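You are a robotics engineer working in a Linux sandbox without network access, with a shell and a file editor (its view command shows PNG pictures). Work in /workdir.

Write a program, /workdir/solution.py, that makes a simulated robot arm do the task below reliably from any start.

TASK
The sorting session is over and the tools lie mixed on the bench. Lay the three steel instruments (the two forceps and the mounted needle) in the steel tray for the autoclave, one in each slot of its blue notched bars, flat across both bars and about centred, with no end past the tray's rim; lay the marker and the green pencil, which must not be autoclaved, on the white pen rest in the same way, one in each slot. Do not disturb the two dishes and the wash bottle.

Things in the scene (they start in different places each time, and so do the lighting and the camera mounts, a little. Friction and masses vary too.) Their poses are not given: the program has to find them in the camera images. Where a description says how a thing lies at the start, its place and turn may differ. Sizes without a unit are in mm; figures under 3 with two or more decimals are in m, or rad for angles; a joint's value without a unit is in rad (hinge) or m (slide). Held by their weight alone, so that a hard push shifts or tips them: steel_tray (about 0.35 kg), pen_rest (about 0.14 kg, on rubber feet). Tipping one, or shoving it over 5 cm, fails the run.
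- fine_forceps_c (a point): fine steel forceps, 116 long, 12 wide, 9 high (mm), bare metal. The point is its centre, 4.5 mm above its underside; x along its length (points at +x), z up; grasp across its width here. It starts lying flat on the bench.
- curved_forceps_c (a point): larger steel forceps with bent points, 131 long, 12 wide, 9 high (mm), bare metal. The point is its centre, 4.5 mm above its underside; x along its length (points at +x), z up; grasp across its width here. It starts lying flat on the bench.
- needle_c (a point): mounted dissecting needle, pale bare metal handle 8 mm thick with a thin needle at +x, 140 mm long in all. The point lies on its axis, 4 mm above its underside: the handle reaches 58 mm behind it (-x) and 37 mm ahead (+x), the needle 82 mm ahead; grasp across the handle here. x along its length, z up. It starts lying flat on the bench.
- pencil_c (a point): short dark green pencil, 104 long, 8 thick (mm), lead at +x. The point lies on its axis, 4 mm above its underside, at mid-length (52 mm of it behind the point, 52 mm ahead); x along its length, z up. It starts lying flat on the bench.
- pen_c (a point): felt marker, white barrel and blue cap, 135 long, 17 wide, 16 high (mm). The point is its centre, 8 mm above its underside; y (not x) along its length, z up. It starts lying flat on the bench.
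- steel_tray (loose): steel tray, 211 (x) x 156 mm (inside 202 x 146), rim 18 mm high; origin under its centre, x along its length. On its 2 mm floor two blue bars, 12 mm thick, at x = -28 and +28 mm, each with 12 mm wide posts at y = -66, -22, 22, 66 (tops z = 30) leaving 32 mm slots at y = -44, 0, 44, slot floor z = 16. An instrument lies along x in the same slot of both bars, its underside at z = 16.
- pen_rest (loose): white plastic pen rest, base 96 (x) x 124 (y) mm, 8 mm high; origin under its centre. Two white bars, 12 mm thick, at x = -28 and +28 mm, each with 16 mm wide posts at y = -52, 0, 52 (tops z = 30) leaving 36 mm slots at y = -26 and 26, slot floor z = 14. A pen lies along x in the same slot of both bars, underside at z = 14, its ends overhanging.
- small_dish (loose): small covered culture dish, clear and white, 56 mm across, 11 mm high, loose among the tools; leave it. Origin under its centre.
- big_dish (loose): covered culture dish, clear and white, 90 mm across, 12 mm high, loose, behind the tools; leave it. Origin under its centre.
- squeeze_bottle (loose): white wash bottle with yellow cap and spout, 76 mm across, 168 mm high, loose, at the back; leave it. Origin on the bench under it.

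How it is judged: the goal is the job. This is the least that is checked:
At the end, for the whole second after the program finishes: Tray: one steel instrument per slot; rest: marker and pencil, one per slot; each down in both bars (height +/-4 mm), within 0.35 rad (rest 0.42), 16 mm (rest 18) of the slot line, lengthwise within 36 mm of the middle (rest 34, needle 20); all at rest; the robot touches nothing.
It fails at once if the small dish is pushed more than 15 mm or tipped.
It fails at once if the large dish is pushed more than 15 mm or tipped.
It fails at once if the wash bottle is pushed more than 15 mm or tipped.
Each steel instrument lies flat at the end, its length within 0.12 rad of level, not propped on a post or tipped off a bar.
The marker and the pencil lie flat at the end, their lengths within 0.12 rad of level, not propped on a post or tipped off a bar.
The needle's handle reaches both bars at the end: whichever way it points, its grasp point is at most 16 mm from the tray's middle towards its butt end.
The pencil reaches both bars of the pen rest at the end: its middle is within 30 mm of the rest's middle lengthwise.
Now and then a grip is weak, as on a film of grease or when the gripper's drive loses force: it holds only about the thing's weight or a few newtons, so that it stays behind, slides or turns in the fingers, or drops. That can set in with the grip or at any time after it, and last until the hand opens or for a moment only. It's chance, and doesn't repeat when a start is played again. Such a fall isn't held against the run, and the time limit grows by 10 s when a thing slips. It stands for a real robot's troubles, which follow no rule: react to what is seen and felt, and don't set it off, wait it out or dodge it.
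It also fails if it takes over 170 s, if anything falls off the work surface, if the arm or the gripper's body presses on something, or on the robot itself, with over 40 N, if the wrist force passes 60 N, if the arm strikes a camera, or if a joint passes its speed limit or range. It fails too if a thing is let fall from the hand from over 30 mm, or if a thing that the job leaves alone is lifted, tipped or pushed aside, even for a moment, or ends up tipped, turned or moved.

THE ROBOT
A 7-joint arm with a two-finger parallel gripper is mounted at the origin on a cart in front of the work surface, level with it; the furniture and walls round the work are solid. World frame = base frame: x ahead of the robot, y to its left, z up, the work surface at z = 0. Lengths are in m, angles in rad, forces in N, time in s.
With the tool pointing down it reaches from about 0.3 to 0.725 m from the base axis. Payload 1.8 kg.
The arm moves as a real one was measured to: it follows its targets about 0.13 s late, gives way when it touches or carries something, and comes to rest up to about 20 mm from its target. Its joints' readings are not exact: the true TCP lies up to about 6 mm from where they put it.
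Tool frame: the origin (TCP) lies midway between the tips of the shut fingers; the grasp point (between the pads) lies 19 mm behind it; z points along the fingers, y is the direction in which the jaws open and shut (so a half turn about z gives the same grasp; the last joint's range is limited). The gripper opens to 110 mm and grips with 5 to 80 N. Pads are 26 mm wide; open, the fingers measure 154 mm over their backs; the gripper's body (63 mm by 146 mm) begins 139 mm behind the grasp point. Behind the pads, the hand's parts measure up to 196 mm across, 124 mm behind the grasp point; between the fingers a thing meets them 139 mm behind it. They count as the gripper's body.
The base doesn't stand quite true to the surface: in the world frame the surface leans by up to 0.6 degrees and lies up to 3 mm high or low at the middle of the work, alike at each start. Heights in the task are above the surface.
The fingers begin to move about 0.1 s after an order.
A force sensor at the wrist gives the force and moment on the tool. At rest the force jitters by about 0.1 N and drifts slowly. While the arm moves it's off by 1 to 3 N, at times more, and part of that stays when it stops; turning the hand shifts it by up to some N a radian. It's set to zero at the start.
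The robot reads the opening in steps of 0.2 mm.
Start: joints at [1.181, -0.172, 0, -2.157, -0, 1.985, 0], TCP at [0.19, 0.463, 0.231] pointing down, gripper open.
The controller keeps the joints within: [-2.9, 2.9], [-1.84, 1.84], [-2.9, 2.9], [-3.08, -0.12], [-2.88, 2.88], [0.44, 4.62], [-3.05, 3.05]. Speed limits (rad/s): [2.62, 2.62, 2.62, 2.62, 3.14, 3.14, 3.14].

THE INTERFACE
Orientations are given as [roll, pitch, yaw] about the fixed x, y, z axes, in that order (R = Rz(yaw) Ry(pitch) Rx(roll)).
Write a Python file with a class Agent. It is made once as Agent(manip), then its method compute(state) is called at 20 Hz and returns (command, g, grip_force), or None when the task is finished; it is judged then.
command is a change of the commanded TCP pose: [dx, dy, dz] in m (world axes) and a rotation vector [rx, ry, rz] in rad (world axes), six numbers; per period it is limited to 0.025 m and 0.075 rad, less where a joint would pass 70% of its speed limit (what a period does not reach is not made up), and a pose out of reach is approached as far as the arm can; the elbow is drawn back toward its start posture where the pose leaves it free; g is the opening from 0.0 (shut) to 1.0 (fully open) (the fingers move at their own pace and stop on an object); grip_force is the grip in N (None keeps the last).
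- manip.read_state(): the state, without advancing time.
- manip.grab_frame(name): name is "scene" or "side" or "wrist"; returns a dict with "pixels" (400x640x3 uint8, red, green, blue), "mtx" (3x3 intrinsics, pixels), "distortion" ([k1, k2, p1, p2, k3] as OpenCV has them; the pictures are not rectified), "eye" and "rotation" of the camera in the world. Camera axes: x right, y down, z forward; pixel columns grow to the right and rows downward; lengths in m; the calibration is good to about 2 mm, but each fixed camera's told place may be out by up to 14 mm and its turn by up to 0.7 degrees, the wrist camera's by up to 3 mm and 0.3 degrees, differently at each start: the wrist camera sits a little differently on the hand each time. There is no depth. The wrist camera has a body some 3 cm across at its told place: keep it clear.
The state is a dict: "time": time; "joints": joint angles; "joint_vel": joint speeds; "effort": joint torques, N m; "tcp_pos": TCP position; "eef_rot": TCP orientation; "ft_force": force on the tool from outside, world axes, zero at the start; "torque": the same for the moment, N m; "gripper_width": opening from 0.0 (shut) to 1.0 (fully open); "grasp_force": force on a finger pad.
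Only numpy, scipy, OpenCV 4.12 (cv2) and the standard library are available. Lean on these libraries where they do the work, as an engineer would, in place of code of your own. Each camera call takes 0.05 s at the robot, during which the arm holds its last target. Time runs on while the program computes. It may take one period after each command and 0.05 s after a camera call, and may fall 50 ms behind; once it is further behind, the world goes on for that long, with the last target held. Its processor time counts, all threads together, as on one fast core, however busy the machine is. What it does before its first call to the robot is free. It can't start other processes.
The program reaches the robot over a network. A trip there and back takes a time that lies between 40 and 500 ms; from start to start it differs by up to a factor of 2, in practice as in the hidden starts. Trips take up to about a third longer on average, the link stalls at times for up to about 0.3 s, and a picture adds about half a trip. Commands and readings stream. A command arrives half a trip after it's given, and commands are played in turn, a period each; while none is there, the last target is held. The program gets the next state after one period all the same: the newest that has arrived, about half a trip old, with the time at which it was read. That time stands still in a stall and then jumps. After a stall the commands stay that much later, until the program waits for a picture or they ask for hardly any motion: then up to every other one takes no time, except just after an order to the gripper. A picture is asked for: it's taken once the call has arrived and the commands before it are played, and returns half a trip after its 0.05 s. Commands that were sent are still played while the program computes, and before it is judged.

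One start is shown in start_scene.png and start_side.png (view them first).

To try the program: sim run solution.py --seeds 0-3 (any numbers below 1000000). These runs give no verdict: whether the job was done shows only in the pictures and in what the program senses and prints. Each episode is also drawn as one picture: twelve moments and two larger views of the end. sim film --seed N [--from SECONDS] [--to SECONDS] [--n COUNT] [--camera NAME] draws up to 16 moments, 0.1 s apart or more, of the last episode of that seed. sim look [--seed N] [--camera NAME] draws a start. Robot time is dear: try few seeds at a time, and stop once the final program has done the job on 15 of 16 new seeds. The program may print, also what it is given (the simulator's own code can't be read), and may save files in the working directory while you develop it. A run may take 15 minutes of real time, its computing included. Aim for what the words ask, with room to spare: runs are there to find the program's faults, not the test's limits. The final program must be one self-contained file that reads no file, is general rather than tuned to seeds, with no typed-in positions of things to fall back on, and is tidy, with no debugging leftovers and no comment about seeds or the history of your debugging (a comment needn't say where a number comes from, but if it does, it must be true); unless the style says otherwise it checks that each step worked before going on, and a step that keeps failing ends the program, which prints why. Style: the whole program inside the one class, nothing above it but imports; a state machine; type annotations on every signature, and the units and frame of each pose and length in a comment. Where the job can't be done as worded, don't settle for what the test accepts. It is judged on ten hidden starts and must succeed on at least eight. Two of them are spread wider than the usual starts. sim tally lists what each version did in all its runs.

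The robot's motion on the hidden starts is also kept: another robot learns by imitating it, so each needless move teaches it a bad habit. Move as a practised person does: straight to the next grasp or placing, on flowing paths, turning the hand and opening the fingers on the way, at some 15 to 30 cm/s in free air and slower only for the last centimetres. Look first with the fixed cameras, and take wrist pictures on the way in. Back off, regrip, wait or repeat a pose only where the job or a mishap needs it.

```bash
cd /workdir; ls -la; sim --help; nproc; python3 -c "import cv2,scipy,numpy;print(cv2.__version__,scipy.__version__,numpy.__version__)"
```

View /workdir/start_scene.png

View /workdir/start_side.png

```text
total 708
drwxr-xr-x  3 agent agent   4096 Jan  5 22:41 .
drwxr-xr-x 23 root  root    4096 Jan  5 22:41 ..
drwxr-xr-x  2 agent agent   4096 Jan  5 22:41 pics
-rw-r--r--  1 agent agent 377696 Jan  1  1970 start_scene.png
-rw-r--r--  1 agent agent 327913 Jan  1  1970 start_side.png
usage: sim [-h] {run,look,film,tally} ...

positional arguments:
  {run,look,film,tally}

options:
  -h, --help            show this help message and exit
4
4.12.0 1.16.1 2.3.5
```

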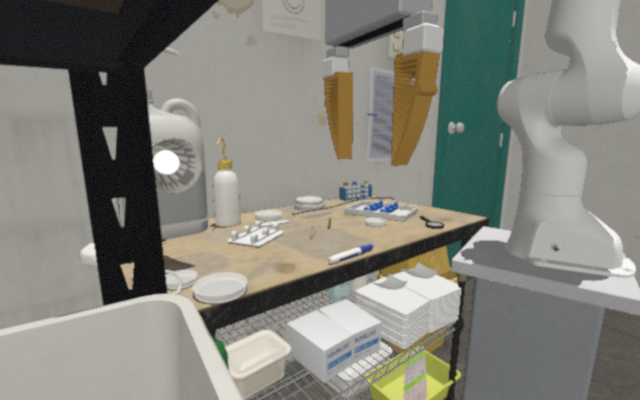

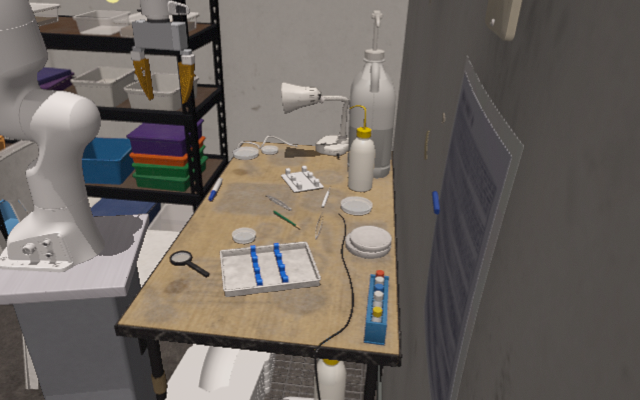

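```bash
cd /workdir; for c in run look film tally; do sim $c --help; done; ls pics; for s in 0 1 2 3; do sim look --seed $s --camera side; done; sim look --seed 0 --camera wrist; ls pics
```

```text
usage: sim run [-h] [--seeds SEEDS] [--film] program

positional arguments:
  program

options:
  -h, --help     show this help message and exit
  --seeds SEEDS
  --film
usage: sim look [-h] [--seed SEED] [--camera CAMERA]

options:
  -h, --help       show this help message and exit
  --seed SEED
  --camera CAMERA
usage: sim film [-h] [--seed SEED] [--from START] [--to STOP] [--n N]
                [--camera CAMERA]

options:
  -h, --help       show this help message and exit
  --seed SEED
  --from START
  --to STOP
  --n N
  --camera CAMERA
usage: sim tally [-h] [program]

positional arguments:
  program

options:
  -h, --help  show this help message and exit
picture: /workdir/pics/look_1.png
picture: /workdir/pics/look_2.png
picture: /workdir/pics/look_3.png
picture: /workdir/pics/look_4.png
picture: /workdir/pics/look_5.png
look_1.png
look_2.png
look_3.png
look_4.png
look_5.png
```

```bash
cd /workdir; python3 -c "
import cv2,numpy as np
ims=[cv2.imread(f'pics/look_{i}.png') for i in range(1,5)]
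print(ims[0].shape)
ims=[cv2.resize(i[110:370,100:440],None,fx=2.5,fy=2.5,interpolation=cv2.INTER_CUBIC) for i in ims]
cv2.imwrite('m.png',np.vstack([np.hstack(ims[:2]),np.hstack(ims[2:])]))"
```

View /workdir/m.png

View /workdir/pics/look_5.png

```text
(400, 640, 3)
```

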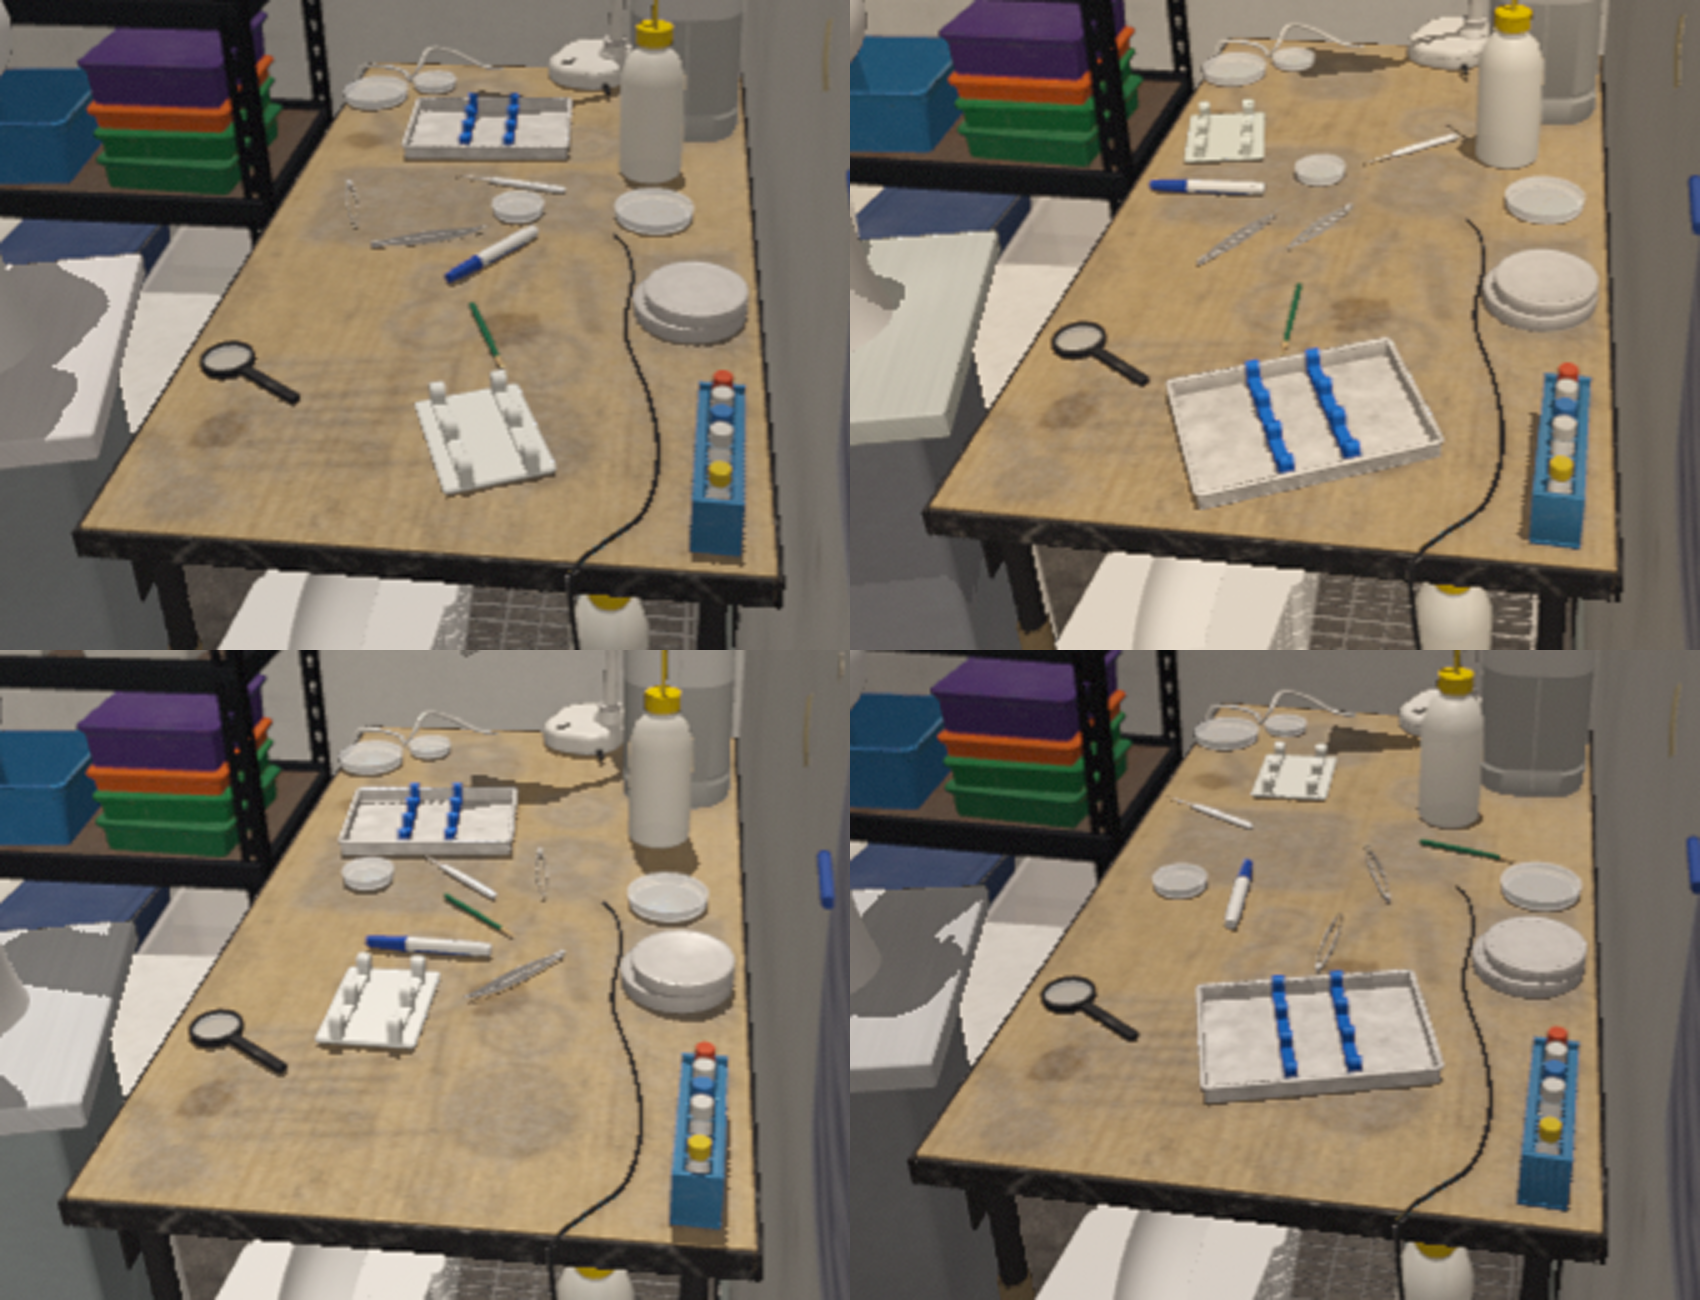

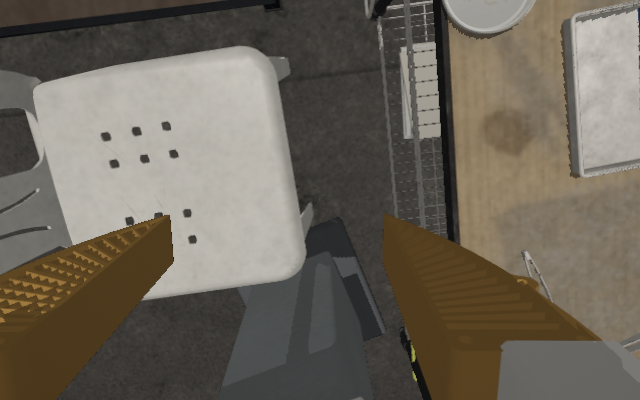

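```bash
cd /workdir; mkdir -p data; cat > probe.py <<'E'
import numpy as np, cv2, pickle, time, os
from scipy.spatial.transform import Rotation as R
class Agent:
    def __init__(s, m):
        s.m=m; s.fr=[]; s.log=[]; s.gen=s.run(); s.g=1.0
    def snap(s,n):
        a=s.m.read_state(); f=s.m.grab_frame(n); b=s.m.read_state()
        s.fr.append((n,f,a,b)); print(n,a['time'],b['time'],list(f.keys()))
    def go(s,p,yaw,T):
        p0=s.p.copy(); r0=s.r; r1=R.from_euler('xyz',[np.pi,0,yaw]); rv=(r1*r0.inv()).as_rotvec(); n=int(T*20)
        for i in range(1,n+1):
            u=i/n; u=u*u*(3-2*u); q=p0+(np.array(p)-p0)*u; r=R.from_rotvec(rv*u)*r0
            c=np.r_[q-s.p,(r*s.r.inv()).as_rotvec()]; s.p=q; s.r=r; yield c
    def wait(s,T):
        for i in range(int(T*20)): yield np.zeros(6)
    def run(s):
        print(s.st)
        s.p=np.array(s.st['tcp_pos']); s.r=R.from_euler('xyz',s.st['eef_rot']); y0=s.st['eef_rot'][2]
        for n in ('side','scene','wrist'): s.snap(n)
        yield from s.go([.42,.2,.23],y0-.6,1.8); yield from s.wait(1); s.snap('wrist')
        yield from s.go([.45,0,.23],y0-1.181,1.5); yield from s.wait(1); s.snap('wrist'); s.snap('side')
        s.g=.35
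        yield from s.go([.45,-.2,.2],y0-1.181,1.5); yield from s.wait(1); s.snap('wrist')
        yield from s.go([.45,0,.1],y0-1.181,1.5); yield from s.wait(1); s.snap('wrist')
        s.g=0
        yield from s.go([.45,0.05,.06],y0-2.4,1.5); yield from s.wait(1.5); s.snap('wrist'); s.snap('side'); s.snap('scene')
        k=len(os.listdir('data'))
        pickle.dump((s.fr,s.log),open('data/probe_%d.pkl'%int(s.fr[0][1]['pixels'].sum()%100000),'wb'))
    def compute(s,st):
        s.st=st
        c=next(s.gen,None)
        if c is None: return None
        s.log.append((st,s.p.copy(),s.r.as_rotvec(),s.g))
        return c,s.g,20
E
sim run probe.py --seeds 0-2; ls data
```

```text
seed 0: ran (17.27 s)
  peaks (forces smoothed over 0.04 s; joint_speed as a share of its limit): {'wrist_N': 1.16, 'joint_speed': 0.41}
  printed:
    {'time': 0.0, 'joints': array([ 1.18099325e+00, -1.71987131e-01, -1.52463044e-05, -2.15792095e+00,
            7.40279448e-08,  1.98515531e+00,  1.28752761e-05]), 'joint_vel': array([-0.0006626 , -0.00031224, -0.00057026, -0.00011921,  0.0002232 ,
            0.00085145,  0.00024761]), 'effort': array([ -0.2268448 , -27.04825032,  -0.37711566,  25.28109245,
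             0.70824462,   2.69755733,  -0.06542871]), 'tcp_pos': array([0.18985332, 0.4621083 , 0.2307079 ]), 'eef_rot': array([-3.14158999e+00,  7.78505434e-04,  1.18096533e+00]), 'ft_force': array([0., 0., 0.]), 'torque': array([-0.00176151, -0.00113941, -0.00264959]), 'grasp_force': 0.0, 'gripper_width': 0.9995294117647058}
    side 0.0 0.1583 ['pixels', 'mtx', 'distortion', 'eye', 'rotation']
    scene 0.1583 0.4 ['pixels', 'mtx', 'distortion', 'eye', 'rotation']
    wrist 0.4 0.6417 ['pixels', 'mtx', 'distortion', 'eye', 'rotation']
    wrist 3.4333 3.7 ['pixels', 'mtx', 'distortion', 'eye', 'rotation']
    wrist 6.1917 6.4667 ['pixels', 'mtx', 'distortion', 'eye', 'rotation']
    side 6.4667 6.7 ['pixels', 'mtx', 'distortion', 'eye', 'rotation']
    wrist 9.2083 9.45 ['pixels', 'mtx', 'distortion', 'eye', 'rotation']
    wrist 11.9667 12.225 ['pixels', 'mtx', 'distortion', 'eye', 'rotation']
    wrist 15.225 15.475 ['pixels', 'mtx', 'distortion', 'eye', 'rotation']
    side 15.475 15.7 ['pixels', 'mtx', 'distortion', 'eye', 'rotation']
    scene 15.7 15.925 ['pixels', 'mtx', 'distortion', 'eye', 'rotation']
seed 1: ran (16.78 s)
  peaks (forces smoothed over 0.04 s; joint_speed as a share of its limit): {'wrist_N': 1.16, 'joint_speed': 0.41}
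  printed:
    {'time': 0.0, 'joints': array([ 1.18100155e+00, -1.71979523e-01, -2.68240851e-05, -2.15792921e+00,
            2.41922146e-06,  1.98517727e+00, -3.53409703e-06]), 'joint_vel': array([-5.56577093e-04, -4.29840102e-05,  8.12992053e-04,  5.08010554e-04,
            3.14206933e-04,  3.01116810e-04,  4.55326381e-04]), 'effort': array([ -0.22590483, -27.04125604,  -0.37375325,  25.28941835,
             0.71447504,   2.70024362,  -0.06553823]), 'tcp_pos': array([0.18985522, 0.46211113, 0.23070212]), 'eef_rot': array([-3.14158585e+00,  7.72418347e-04,  1.18097769e+00]), 'ft_force': array([0., 0., 0.]), 'torque': array([ 0.00261464, -0.00598218,  0.00176989]), 'grasp_force': 0.0, 'gripper_width': 0.9995294117647058}
    side 0.0 0.1417 ['pixels', 'mtx', 'distortion', 'eye', 'rotation']
    scene 0.1417 0.3417 ['pixels', 'mtx', 'distortion', 'eye', 'rotation']
    wrist 0.3417 0.5417 ['pixels', 'mtx', 'distortion', 'eye', 'rotation']
    wrist 3.3417 3.5667 ['pixels', 'mtx', 'distortion', 'eye', 'rotation']
    wrist 6.0667 6.25 ['pixels', 'mtx', 'distortion', 'eye', 'rotation']
    side 6.25 6.4417 ['pixels', 'mtx', 'distortion', 'eye', 'rotation']
    wrist 8.9417 9.1417 ['pixels', 'mtx', 'distortion', 'eye', 'rotation']
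    wrist 11.6583 11.85 ['pixels', 'mtx', 'distortion', 'eye', 'rotation']
    wrist 14.8583 15.0583 ['pixels', 'mtx', 'distortion', 'eye', 'rotation']
    side 15.0583 15.2417 ['pixels', 'mtx', 'distortion', 'eye', 'rotation']
    scene 15.2417 15.4333 ['pixels', 'mtx', 'distortion', 'eye', 'rotation']
seed 2: ran (17.23 s)
  peaks (forces smoothed over 0.04 s; joint_speed as a share of its limit): {'wrist_N': 1.51, 'joint_speed': 0.41}
  printed:
    {'time': 0.0, 'joints': array([ 1.18101273e+00, -1.71979239e-01, -2.14846189e-05, -2.15792172e+00,
           -6.61308040e-06,  1.98518393e+00,  1.99864326e-06]), 'joint_vel': array([ 5.14385101e-04,  2.46291884e-04,  4.64681894e-04, -6.47772879e-04,
            2.24705031e-04, -6.88240312e-05,  2.31209952e-04]), 'effort': array([ -0.22697098, -27.047676  ,  -0.38420675,  25.28101616,
             0.71016078,   2.69803202,  -0.07299413]), 'tcp_pos': array([0.18985217, 0.46211832, 0.2307061 ]), 'eef_rot': array([3.14159028e+00, 7.58552630e-04, 1.18099223e+00]), 'ft_force': array([0., 0., 0.]), 'torque': array([ 0.00065849,  0.00343538, -0.00187104]), 'grasp_force': 0.0, 'gripper_width': 0.9995294117647058}
    side 0.0 0.2333 ['pixels', 'mtx', 'distortion', 'eye', 'rotation']
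    scene 0.2333 0.4417 ['pixels', 'mtx', 'distortion', 'eye', 'rotation']
    wrist 0.4417 0.65 ['pixels', 'mtx', 'distortion', 'eye', 'rotation']
    wrist 3.4417 3.6667 ['pixels', 'mtx', 'distortion', 'eye', 'rotation']
    wrist 6.1833 6.4917 ['pixels', 'mtx', 'distortion', 'eye', 'rotation']
    side 6.4917 6.7 ['pixels', 'mtx', 'distortion', 'eye', 'rotation']
    wrist 9.1917 9.425 ['pixels', 'mtx', 'distortion', 'eye', 'rotation']
    wrist 11.9167 12.2333 ['pixels', 'mtx', 'distortion', 'eye', 'rotation']
    wrist 15.2417 15.4583 ['pixels', 'mtx', 'distortion', 'eye', 'rotation']
    side 15.4583 15.6667 ['pixels', 'mtx', 'distortion', 'eye', 'rotation']
    scene 15.6667 15.875 ['pixels', 'mtx', 'distortion', 'eye', 'rotation']
seed 0 drawn, picture: /workdir/pics/film_3_0.png
seed 1 drawn, picture: /workdir/pics/film_3_1.png
seed 2 drawn, picture: /workdir/pics/film_3_2.png
3 run
probe_39941.pkl
probe_64457.pkl
probe_79980.pkl
```

```bash
cd /workdir; cat > an1.py <<'E'
import pickle,glob,numpy as np,cv2
from scipy.spatial.transform import Rotation as R
np.set_printoptions(precision=4,suppress=True,linewidth=160)
rows=[]
for fn in sorted(glob.glob('data/probe_*')):
    fr,log=pickle.load(open(fn,'rb')); print(fn); w=[]
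    for i,(n,f,a,b) in enumerate(fr):
        if i<3: print(n,np.array(f['mtx']).ravel(),f['distortion'],f['eye'],f['rotation'])
        if n=='wrist':
            Rt=R.from_euler('xyz',b['eef_rot']); rot=np.array(f['rotation']); Rc=R.from_matrix(rot) if rot.size==9 else R.from_euler('xyz',rot)
            print('  tcp',b['tcp_pos'],b['eef_rot'],'cam in tool',Rt.inv().apply(f['eye']-b['tcp_pos']),(Rt.inv()*Rc).as_euler('xyz'),b['ft_force'])
            if i>2:w.append(f['pixels'][...,::-1])
    w.append(fr[-2][1]['pixels'][...,::-1])
    cv2.imwrite(fn[-9:-4]+'.png',np.vstack([np.hstack(w[:3]),np.hstack(w[3:])]))
for st,p,r,g in log[::4]:
    print(round(st['time'],2),p,(st['tcp_pos']-p)*1000,(R.from_euler('xyz',st['eef_rot'])*R.from_rotvec(r).inv()).as_rotvec(),st['ft_force'].round(1),round(st['gripper_width'],3),g,st['grasp_force'])
E
python3 an1.py
```

View /workdir/39941.png

View /workdir/64457.png

```text
data/probe_39941.pkl
side [488.7886   0.     314.8792   0.     488.7886 198.4029   0.       0.       1.    ] [0.0115 0.     0.     0.     0.    ] [ 0.4326 -1.0607  0.6721] [-2.0748  0.0353 -0.1455]
scene [322.9524   0.     313.7219   0.     322.9524 202.8078   0.       0.       1.    ] [-0.0089  0.      0.      0.      0.    ] [-0.0084  0.846   0.2451] [-1.7847  0.0183 -2.5166]
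wrist [441.0083   0.     321.9493   0.     441.0083 190.2381   0.       0.       1.    ] [0.0175 0.     0.     0.     0.    ] [0.2401 0.5209 0.4519] [ 2.9138  0.0004 -0.3901]
  tcp [0.1899 0.4621 0.2307] [-3.1416  0.0008  1.181 ] cam in tool [ 0.0733  0.0241 -0.2212] [-0.227  -0.0004  1.5711] [-0.0843 -0.0178  0.1179]
  tcp [0.4136 0.1958 0.2281] [3.1376 0.0061 0.5724] cam in tool [ 0.0733  0.0241 -0.2212] [-0.2268 -0.0025  1.5714] [ 1.5504 -0.8294 -0.3637]
  tcp [ 0.4533 -0.0019  0.2275] [3.1342 0.0064 0.0124] cam in tool [ 0.0733  0.024  -0.2209] [-0.2274 -0.0025  1.5704] [ 2.8056 -2.6179 -0.1614]
  tcp [ 0.4431 -0.2     0.1985] [ 3.1271  0.0107 -0.005 ] cam in tool [ 0.0733  0.0242 -0.2213] [-0.2268 -0.0006  1.5711] [ 2.8132 -2.8098  0.0275]
  tcp [ 0.4475 -0.0054  0.1005] [3.1277 0.0106 0.021 ] cam in tool [ 0.0733  0.0241 -0.2212] [-0.227  -0.0001  1.5709] [ 2.5621 -2.6726 -0.4017]
  tcp [0.4482 0.0453 0.0613] [ 3.1277 -0.007  -1.1985] cam in tool [ 0.0733  0.0241 -0.2212] [-0.2268 -0.0003  1.571 ] [ 1.0331 -6.9987 -0.0591]
data/probe_64457.pkl
side [488.7886   0.     314.8792   0.     488.7886 198.4029   0.       0.       1.    ] [0.0115 0.     0.     0.     0.    ] [ 0.4579 -1.0567  0.6925] [-2.0679  0.0198 -0.1357]
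scene [322.9524   0.     313.7219   0.     322.9524 202.8078   0.       0.       1.    ] [-0.0089  0.      0.      0.      0.    ] [-0.0156  0.8522  0.2458] [-1.7964 -0.0063 -2.4915]
wrist [441.0083   0.     321.9493   0.     441.0083 190.2381   0.       0.       1.    ] [0.0175 0.     0.     0.     0.    ] [0.2401 0.5209 0.4519] [ 2.9138  0.0004 -0.3901]
  tcp [0.1899 0.4621 0.2307] [3.1416 0.0008 1.181 ] cam in tool [ 0.0733  0.0241 -0.2212] [-0.227  -0.0004  1.571 ] [ 0.0199 -0.1136  0.0266]
  tcp [0.4135 0.1959 0.2281] [3.1381 0.0061 0.5723] cam in tool [ 0.0733  0.0241 -0.2212] [-0.2269 -0.002   1.5714] [-0.1006 -1.0046  0.4531]
  tcp [ 0.4532 -0.0018  0.2277] [3.1349 0.0059 0.0127] cam in tool [ 0.0733  0.0241 -0.221 ] [-0.2273 -0.0021  1.5705] [-0.8578 -0.8138 -0.0071]
  tcp [ 0.4431 -0.2001  0.1985] [ 3.1271  0.0108 -0.0051] cam in tool [ 0.0733  0.0241 -0.2213] [-0.2267 -0.0007  1.5711] [-0.8428 -0.8262 -0.0381]
  tcp [ 0.4475 -0.0055  0.1006] [3.1277 0.0106 0.021 ] cam in tool [ 0.0733  0.024  -0.2212] [-0.227  -0.0001  1.5709] [-0.6619 -0.9731  0.2441]
  tcp [0.4482 0.0453 0.0612] [ 3.1277 -0.007  -1.1984] cam in tool [ 0.0733  0.0241 -0.2212] [-0.2268 -0.0003  1.571 ] [-1.6254  0.2692  0.0294]
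data/probe_79980.pkl
side [488.7886   0.     314.8792   0.     488.7886 198.4029   0.       0.       1.    ] [0.0115 0.     0.     0.     0.    ] [ 0.4506 -1.0565  0.6961] [-2.1116  0.0213 -0.1307]
scene [322.9524   0.     313.7219   0.     322.9524 202.8078   0.       0.       1.    ] [-0.0089  0.      0.      0.      0.    ] [0.0112 0.8667 0.2399] [-1.7883  0.0005 -2.4775]
wrist [441.0083   0.     321.9493   0.     441.0083 190.2381   0.       0.       1.    ] [0.0175 0.     0.     0.     0.    ] [0.2401 0.5209 0.4519] [ 2.9138  0.0004 -0.3901]
  tcp [0.1899 0.4621 0.2307] [-3.1416  0.0008  1.181 ] cam in tool [ 0.0733  0.0241 -0.2212] [-0.227  -0.0004  1.5711] [ 0.0471  0.1355 -0.0101]
  tcp [0.4136 0.1959 0.2281] [3.1378 0.0061 0.5723] cam in tool [ 0.0733  0.0241 -0.2212] [-0.2269 -0.0023  1.5714] [-1.3265  0.0706 -0.386 ]
  tcp [ 0.4533 -0.0018  0.2275] [3.1349 0.0066 0.0127] cam in tool [ 0.0733  0.0241 -0.221 ] [-0.2273 -0.0018  1.5707] [-3.0711  0.422   0.2607]
  tcp [ 0.4431 -0.2     0.1985] [ 3.1271  0.0107 -0.0051] cam in tool [ 0.0733  0.0241 -0.2213] [-0.2268 -0.0006  1.5711] [-2.8071  0.2341  0.15  ]
  tcp [ 0.4475 -0.0054  0.1005] [3.1276 0.0106 0.021 ] cam in tool [ 0.0733  0.0241 -0.2212] [-0.227  -0.0002  1.5709] [-2.383  -0.1023 -0.1043]
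  tcp [0.4482 0.0453 0.0612] [ 3.1277 -0.0071 -1.1984] cam in tool [ 0.0733  0.0241 -0.2212] [-0.2268 -0.0003  1.571 ] [-3.8071  2.9116 -0.2632]
0.0 [0.1904 0.4615 0.2307] [-0.5229  0.5955  0.0016] [-0.      0.      0.0014] [0. 0. 0.] 1.0 1.0 0.0
0.73 [0.2019 0.4483 0.2307] [-12.0733  13.7653   0.0434] [-0.      0.      0.0315] [-0.1  0.1  0. ] 1.0 1.0 0.0
0.94 [0.2258 0.4212 0.2306] [-31.5414  37.8365  -1.1911] [-0.002   0.0024  0.0829] [-1.4  1.5  0.1] 1.0 1.0 0.0
1.14 [0.2582 0.3843 0.2305] [-43.7626  58.5185  -5.0771] [-0.0075  0.0111  0.1157] [-1.8  1.2 -1.2] 1.0 1.0 0.0
1.34 [0.2953 0.342  0.2304] [-48.8625  69.1875  -5.5939] [-0.0062  0.017   0.1273] [0.4 0.6 0.7] 1.0 1.0 0.0
1.54 [0.3334 0.2986 0.2303] [-49.6139  70.9019  -3.8295] [-0.0025  0.015   0.1304] [-0.5  0.3  0.5] 1.0 1.0 0.0
1.74 [0.3687 0.2585 0.2302] [-50.3649  69.2786  -2.9252] [0.0012 0.0136 0.1311] [-2.   0.4 -0.9] 1.0 1.0 0.0
1.94 [0.3973 0.2259 0.2301] [-44.0941  59.7734  -3.2125] [0.0025 0.0133 0.1123] [ 1.5  1.7 -0.2] 1.0 1.0 0.0
2.14 [0.4155 0.2052 0.23  ] [-33.2368  39.9733  -4.4363] [0.0047 0.0164 0.0749] [-0.5  1.2 -0.6] 1.0 1.0 0.0
2.34 [0.42 0.2  0.23] [-19.4421  15.3506  -4.3088] [0.0096 0.0179 0.0238] [-0.7 -0.2  0.1] 1.0 1.0 0.0
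2.53 [0.42 0.2  0.23] [-9.9873  1.4458 -2.1661] [ 0.0128  0.014  -0.0068] [-1.3 -0.3  0.1] 1.0 1.0 0.0
2.72 [0.42 0.2  0.23] [-8.2358 -0.936  -1.5963] [ 0.0123  0.0124 -0.0121] [-1.3 -0.4 -0.1] 1.0 1.0 0.0
2.93 [0.42 0.2  0.23] [-8.3906 -0.5107 -1.8388] [ 0.0066  0.0099 -0.0097] [-1.8 -0.1 -0. ] 1.0 1.0 0.0
3.14 [0.42 0.2  0.23] [-7.7531 -1.5917 -2.0289] [ 0.0016  0.0075 -0.0099] [-1.4  0.1 -0.1] 1.0 1.0 0.0
3.34 [0.4201 0.1993 0.23  ] [-7.1264 -2.3266 -1.9751] [-0.0024  0.0053 -0.0075] [-1.7 -0.1 -0.2] 1.0 1.0 0.0
3.77 [0.4222 0.1852 0.23  ] [-8.451  10.3276 -1.972 ] [-0.0076  0.0027  0.0343] [-1.3  0.5 -0.5] 1.0 1.0 0.0
3.96 [0.4265 0.1568 0.23  ] [-10.4003  33.8101  -1.8687] [-0.0085  0.0024  0.1052] [-2.3  0.7 -1.1] 1.0 1.0 0.0
4.17 [0.432  0.1199 0.23  ] [-7.2049 50.3546 -1.8753] [-0.0083  0.0031  0.163 ] [-1.8  0.5  0.1] 1.0 1.0 0.0
4.36 [0.438  0.0801 0.23  ] [-3.3072 60.1488 -2.9682] [-0.0072  0.0064  0.1912] [-0.3 -0.2  1.6] 1.0 1.0 0.0
4.57 [0.4435 0.0432 0.23  ] [-0.5995 57.6438 -5.0392] [-0.001   0.0121  0.1808] [-0.7 -0.3  0.3] 1.0 1.0 0.0
4.77 [0.4478 0.0148 0.23  ] [ 0.6921 47.7129 -4.858 ] [0.0073 0.0121 0.1499] [-1.7 -0.9  0.1] 1.0 1.0 0.0
4.97 [0.4499 0.0007 0.23  ] [ 1.8986 29.2297 -4.6363] [0.0121 0.0113 0.0954] [-2.7 -2.   0.3] 1.0 1.0 0.0
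5.15 [0.45 0.   0.23] [ 2.6616  9.7679 -4.7251] [0.013  0.0113 0.0394] [-2.4 -0.8  0.5] 1.0 1.0 0.0
5.37 [0.45 0.   0.23] [ 2.7729  1.3764 -4.6779] [0.0127 0.0111 0.0172] [-2.7 -0.3  0.1] 1.0 1.0 0.0
5.56 [0.45 0.   0.23] [ 2.893   1.583  -4.1741] [0.0086 0.01   0.0166] [-2.2  0.1  0.2] 1.0 1.0 0.0
5.75 [0.45 0.   0.23] [ 3.0257  1.2184 -3.6292] [0.0037 0.0088 0.0169] [-2.8  0.5  0.1] 1.0 1.0 0.0
5.97 [0.45 0.   0.23] [ 3.1489 -0.2851 -3.1131] [-0.0011  0.0077  0.0147] [-3.4  0.1  0. ] 1.0 1.0 0.0
6.54 [ 0.45   -0.0056  0.2292] [ 3.3105  3.4533 -1.5672] [-0.0081  0.0062  0.0122] [-3.2  0.3 -0.1] 1.0 0.35 0.0
6.75 [ 0.45   -0.0276  0.2259] [ 3.227  23.7397  1.6964] [-0.0087  0.0063  0.0086] [-2.6  0.7  0.3] 0.737 0.35 0.0
6.94 [ 0.45   -0.0609  0.2209] [ 1.7951 45.1627  5.4305] [-0.0086  0.0092 -0.0035] [-2.9  1.1  0.5] 0.36 0.35 0.0
7.15 [ 0.45  -0.1    0.215] [-0.8066 58.352   8.8296] [-0.0039  0.0113 -0.0066] [-2.9  2.4  0.2] 0.351 0.35 0.0
7.35 [ 0.45   -0.1391  0.2091] [-2.3888 61.809  10.9483] [ 0.0059  0.006  -0.0091] [-4.1 -0.5  0.7] 0.351 0.35 0.0
7.54 [ 0.45   -0.1724  0.2041] [-4.4869 58.2087  8.5018] [ 0.0118  0.0015 -0.0106] [-3.7 -0.1  0.4] 0.351 0.35 0.0
7.75 [ 0.45   -0.1944  0.2008] [-7.0276 43.1495  3.4991] [ 0.0118  0.0005 -0.0105] [-3.3 -1.6  1.1] 0.351 0.35 0.0
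7.95 [ 0.45 -0.2   0.2 ] [-7.3115 19.9503  0.1178] [ 0.0057  0.0022 -0.0096] [-1.7 -0.4  0.8] 0.351 0.35 0.0
8.15 [ 0.45 -0.2   0.2 ] [-7.0339  4.2219 -2.3669] [ 0.      0.0064 -0.0093] [-2.3 -0.7  0.2] 0.351 0.35 0.0
8.32 [ 0.45 -0.2   0.2 ] [-6.6031  1.5447 -2.9281] [-0.0026  0.0085 -0.0087] [-2.9  0.   0. ] 0.351 0.35 0.0
8.54 [ 0.45 -0.2   0.2 ] [-6.0987  2.1654 -2.3282] [-0.0068  0.009  -0.006 ] [-3.   0.4 -0. ] 0.351 0.35 0.0
8.75 [ 0.45 -0.2   0.2 ] [-6.3409  1.2791 -1.8344] [-0.0104  0.0095 -0.0056] [-2.7  0.2  0.1] 0.351 0.35 0.0
8.94 [ 0.45   -0.1993  0.1997] [-6.7053 -0.3955 -1.185 ] [-0.0133  0.0101 -0.0052] [-3.1  0.1  0. ] 0.351 0.35 0.0
9.36 [ 0.45   -0.1852  0.1926] [ -6.9265 -14.8185   5.7414] [-0.0146  0.0112 -0.005 ] [-3.  -0.2  0.2] 0.351 0.35 0.0
9.56 [ 0.45   -0.1568  0.1784] [ -4.7884 -37.4181  18.7999] [-0.0129  0.0119  0.0028] [-2.4 -0.1  0.9] 0.351 0.35 0.0
9.74 [ 0.45   -0.1199  0.1599] [ -1.1817 -56.5194  28.7134] [-0.0105  0.0123  0.0173] [-2.1 -0.9  1.3] 0.351 0.35 0.0
9.96 [ 0.45   -0.0801  0.1401] [  0.922  -61.8849  27.829 ] [-0.0109  0.0165  0.0192] [-3.1 -0.5 -0.6] 0.351 0.35 0.0
10.15 [ 0.45   -0.0432  0.1216] [  1.4771 -60.8991  26.0516] [-0.0113  0.0177  0.0198] [-2.2 -0.5  1.5] 0.351 0.35 0.0
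10.35 [ 0.45   -0.0148  0.1074] [  0.4293 -48.9878  21.88  ] [-0.0123  0.0148  0.0211] [-1.8 -0.4  0.5] 0.351 0.35 0.0
10.56 [ 0.45   -0.0007  0.1003] [ -1.703  -28.8846  14.0313] [-0.0138  0.0105  0.0221] [-2.9 -0.4 -1.1] 0.351 0.35 0.0
10.75 [0.45 0.   0.1 ] [ -2.6821 -10.1386   4.383 ] [-0.0146  0.0098  0.0226] [-2.6  0.9 -0.8] 0.351 0.35 0.0
10.96 [0.45 0.   0.1 ] [-2.6854 -5.3073  0.5275] [-0.0145  0.011   0.0224] [-2.3  0.   0. ] 0.351 0.35 0.0
11.14 [0.45 0.   0.1 ] [-2.5072 -5.3016  0.5245] [-0.0145  0.0105  0.0223] [-2.2  0.1 -0.1] 0.351 0.35 0.0
11.35 [0.45 0.   0.1 ] [-2.4807 -5.3028  0.5303] [-0.0145  0.0104  0.022 ] [-2.2  0.2 -0.2] 0.351 0.35 0.0
11.56 [0.45 0.   0.1 ] [-2.4766 -5.3082  0.5348] [-0.0145  0.0104  0.0217] [-2.3  0.1 -0.1] 0.351 0.35 0.0
11.95 [0.45   0.0014 0.0989] [-2.4738 -6.8094  1.6653] [-0.0138  0.0106  0.0552] [-2.4 -0.1 -0.1] 0.351 0 0.0
12.16 [0.45   0.0069 0.0945] [ -2.3219 -11.9169   6.0952] [-0.0131  0.011   0.1716] [-2.3  0.  -0.3] 0.085 0 0.0
12.34 [0.45   0.0152 0.0878] [ -1.8115 -18.226   11.9502] [-0.0127  0.01    0.2977] [-2.1 -0.6  0.1] 0.005 0 0.0
12.53 [0.45  0.025 0.08 ] [ -1.7196 -22.7947  15.1071] [-0.0129  0.0097  0.3799] [-3.4 -0.1  1. ] 0.005 0 0.0
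12.76 [0.45   0.0348 0.0722] [ -1.8223 -21.8833  14.1283] [-0.0149  0.0105  0.3742] [-4.6  0.2  1.8] 0.005 0 0.0
12.94 [0.45   0.0431 0.0655] [ -1.8026 -20.7266  13.1491] [-0.0157  0.011   0.3605] [-2.8  2.2  0.9] 0.005 0 0.0
13.16 [0.45   0.0486 0.0611] [ -1.7287 -16.1507   9.3205] [-0.0158  0.0107  0.2553] [-4.7  2.4  0.5] 0.005 0 0.0
13.36 [0.45 0.05 0.06] [ -1.6553 -10.4645   4.5995] [-0.0153  0.0103  0.1217] [-3.5  2.5 -0. ] 0.005 0 0.0
13.54 [0.45 0.05 0.06] [-1.6741 -6.9982  1.5938] [-0.0147  0.0106  0.043 ] [-3.9  2.8 -0. ] 0.005 0 0.0
13.75 [0.45 0.05 0.06] [-1.7517 -6.0093  1.0793] [-0.0147  0.0107  0.0247] [-3.6  2.7 -0. ] 0.005 0 0.0
13.96 [0.45 0.05 0.06] [-1.7742 -5.4202  1.0999] [-0.0145  0.0106  0.0223] [-4.   3.  -0.3] 0.005 0 0.0
14.16 [0.45 0.05 0.06] [-1.7624 -5.2556  1.141 ] [-0.0139  0.0105  0.0217] [-3.8  2.9 -0.1] 0.005 0 0.0
14.36 [0.45 0.05 0.06] [-1.754  -5.1677  1.1697] [-0.0133  0.0105  0.0213] [-4.   2.8 -0.1] 0.005 0 0.0
14.56 [0.45 0.05 0.06] [-1.759  -5.0003  1.1945] [-0.0127  0.0105  0.0211] [-3.9  3.  -0.3] 0.005 0 0.0
14.75 [0.45 0.05 0.06] [-1.7647 -4.8497  1.2099] [-0.0122  0.0105  0.0209] [-3.8  2.8 -0.3] 0.005 0 0.0
```

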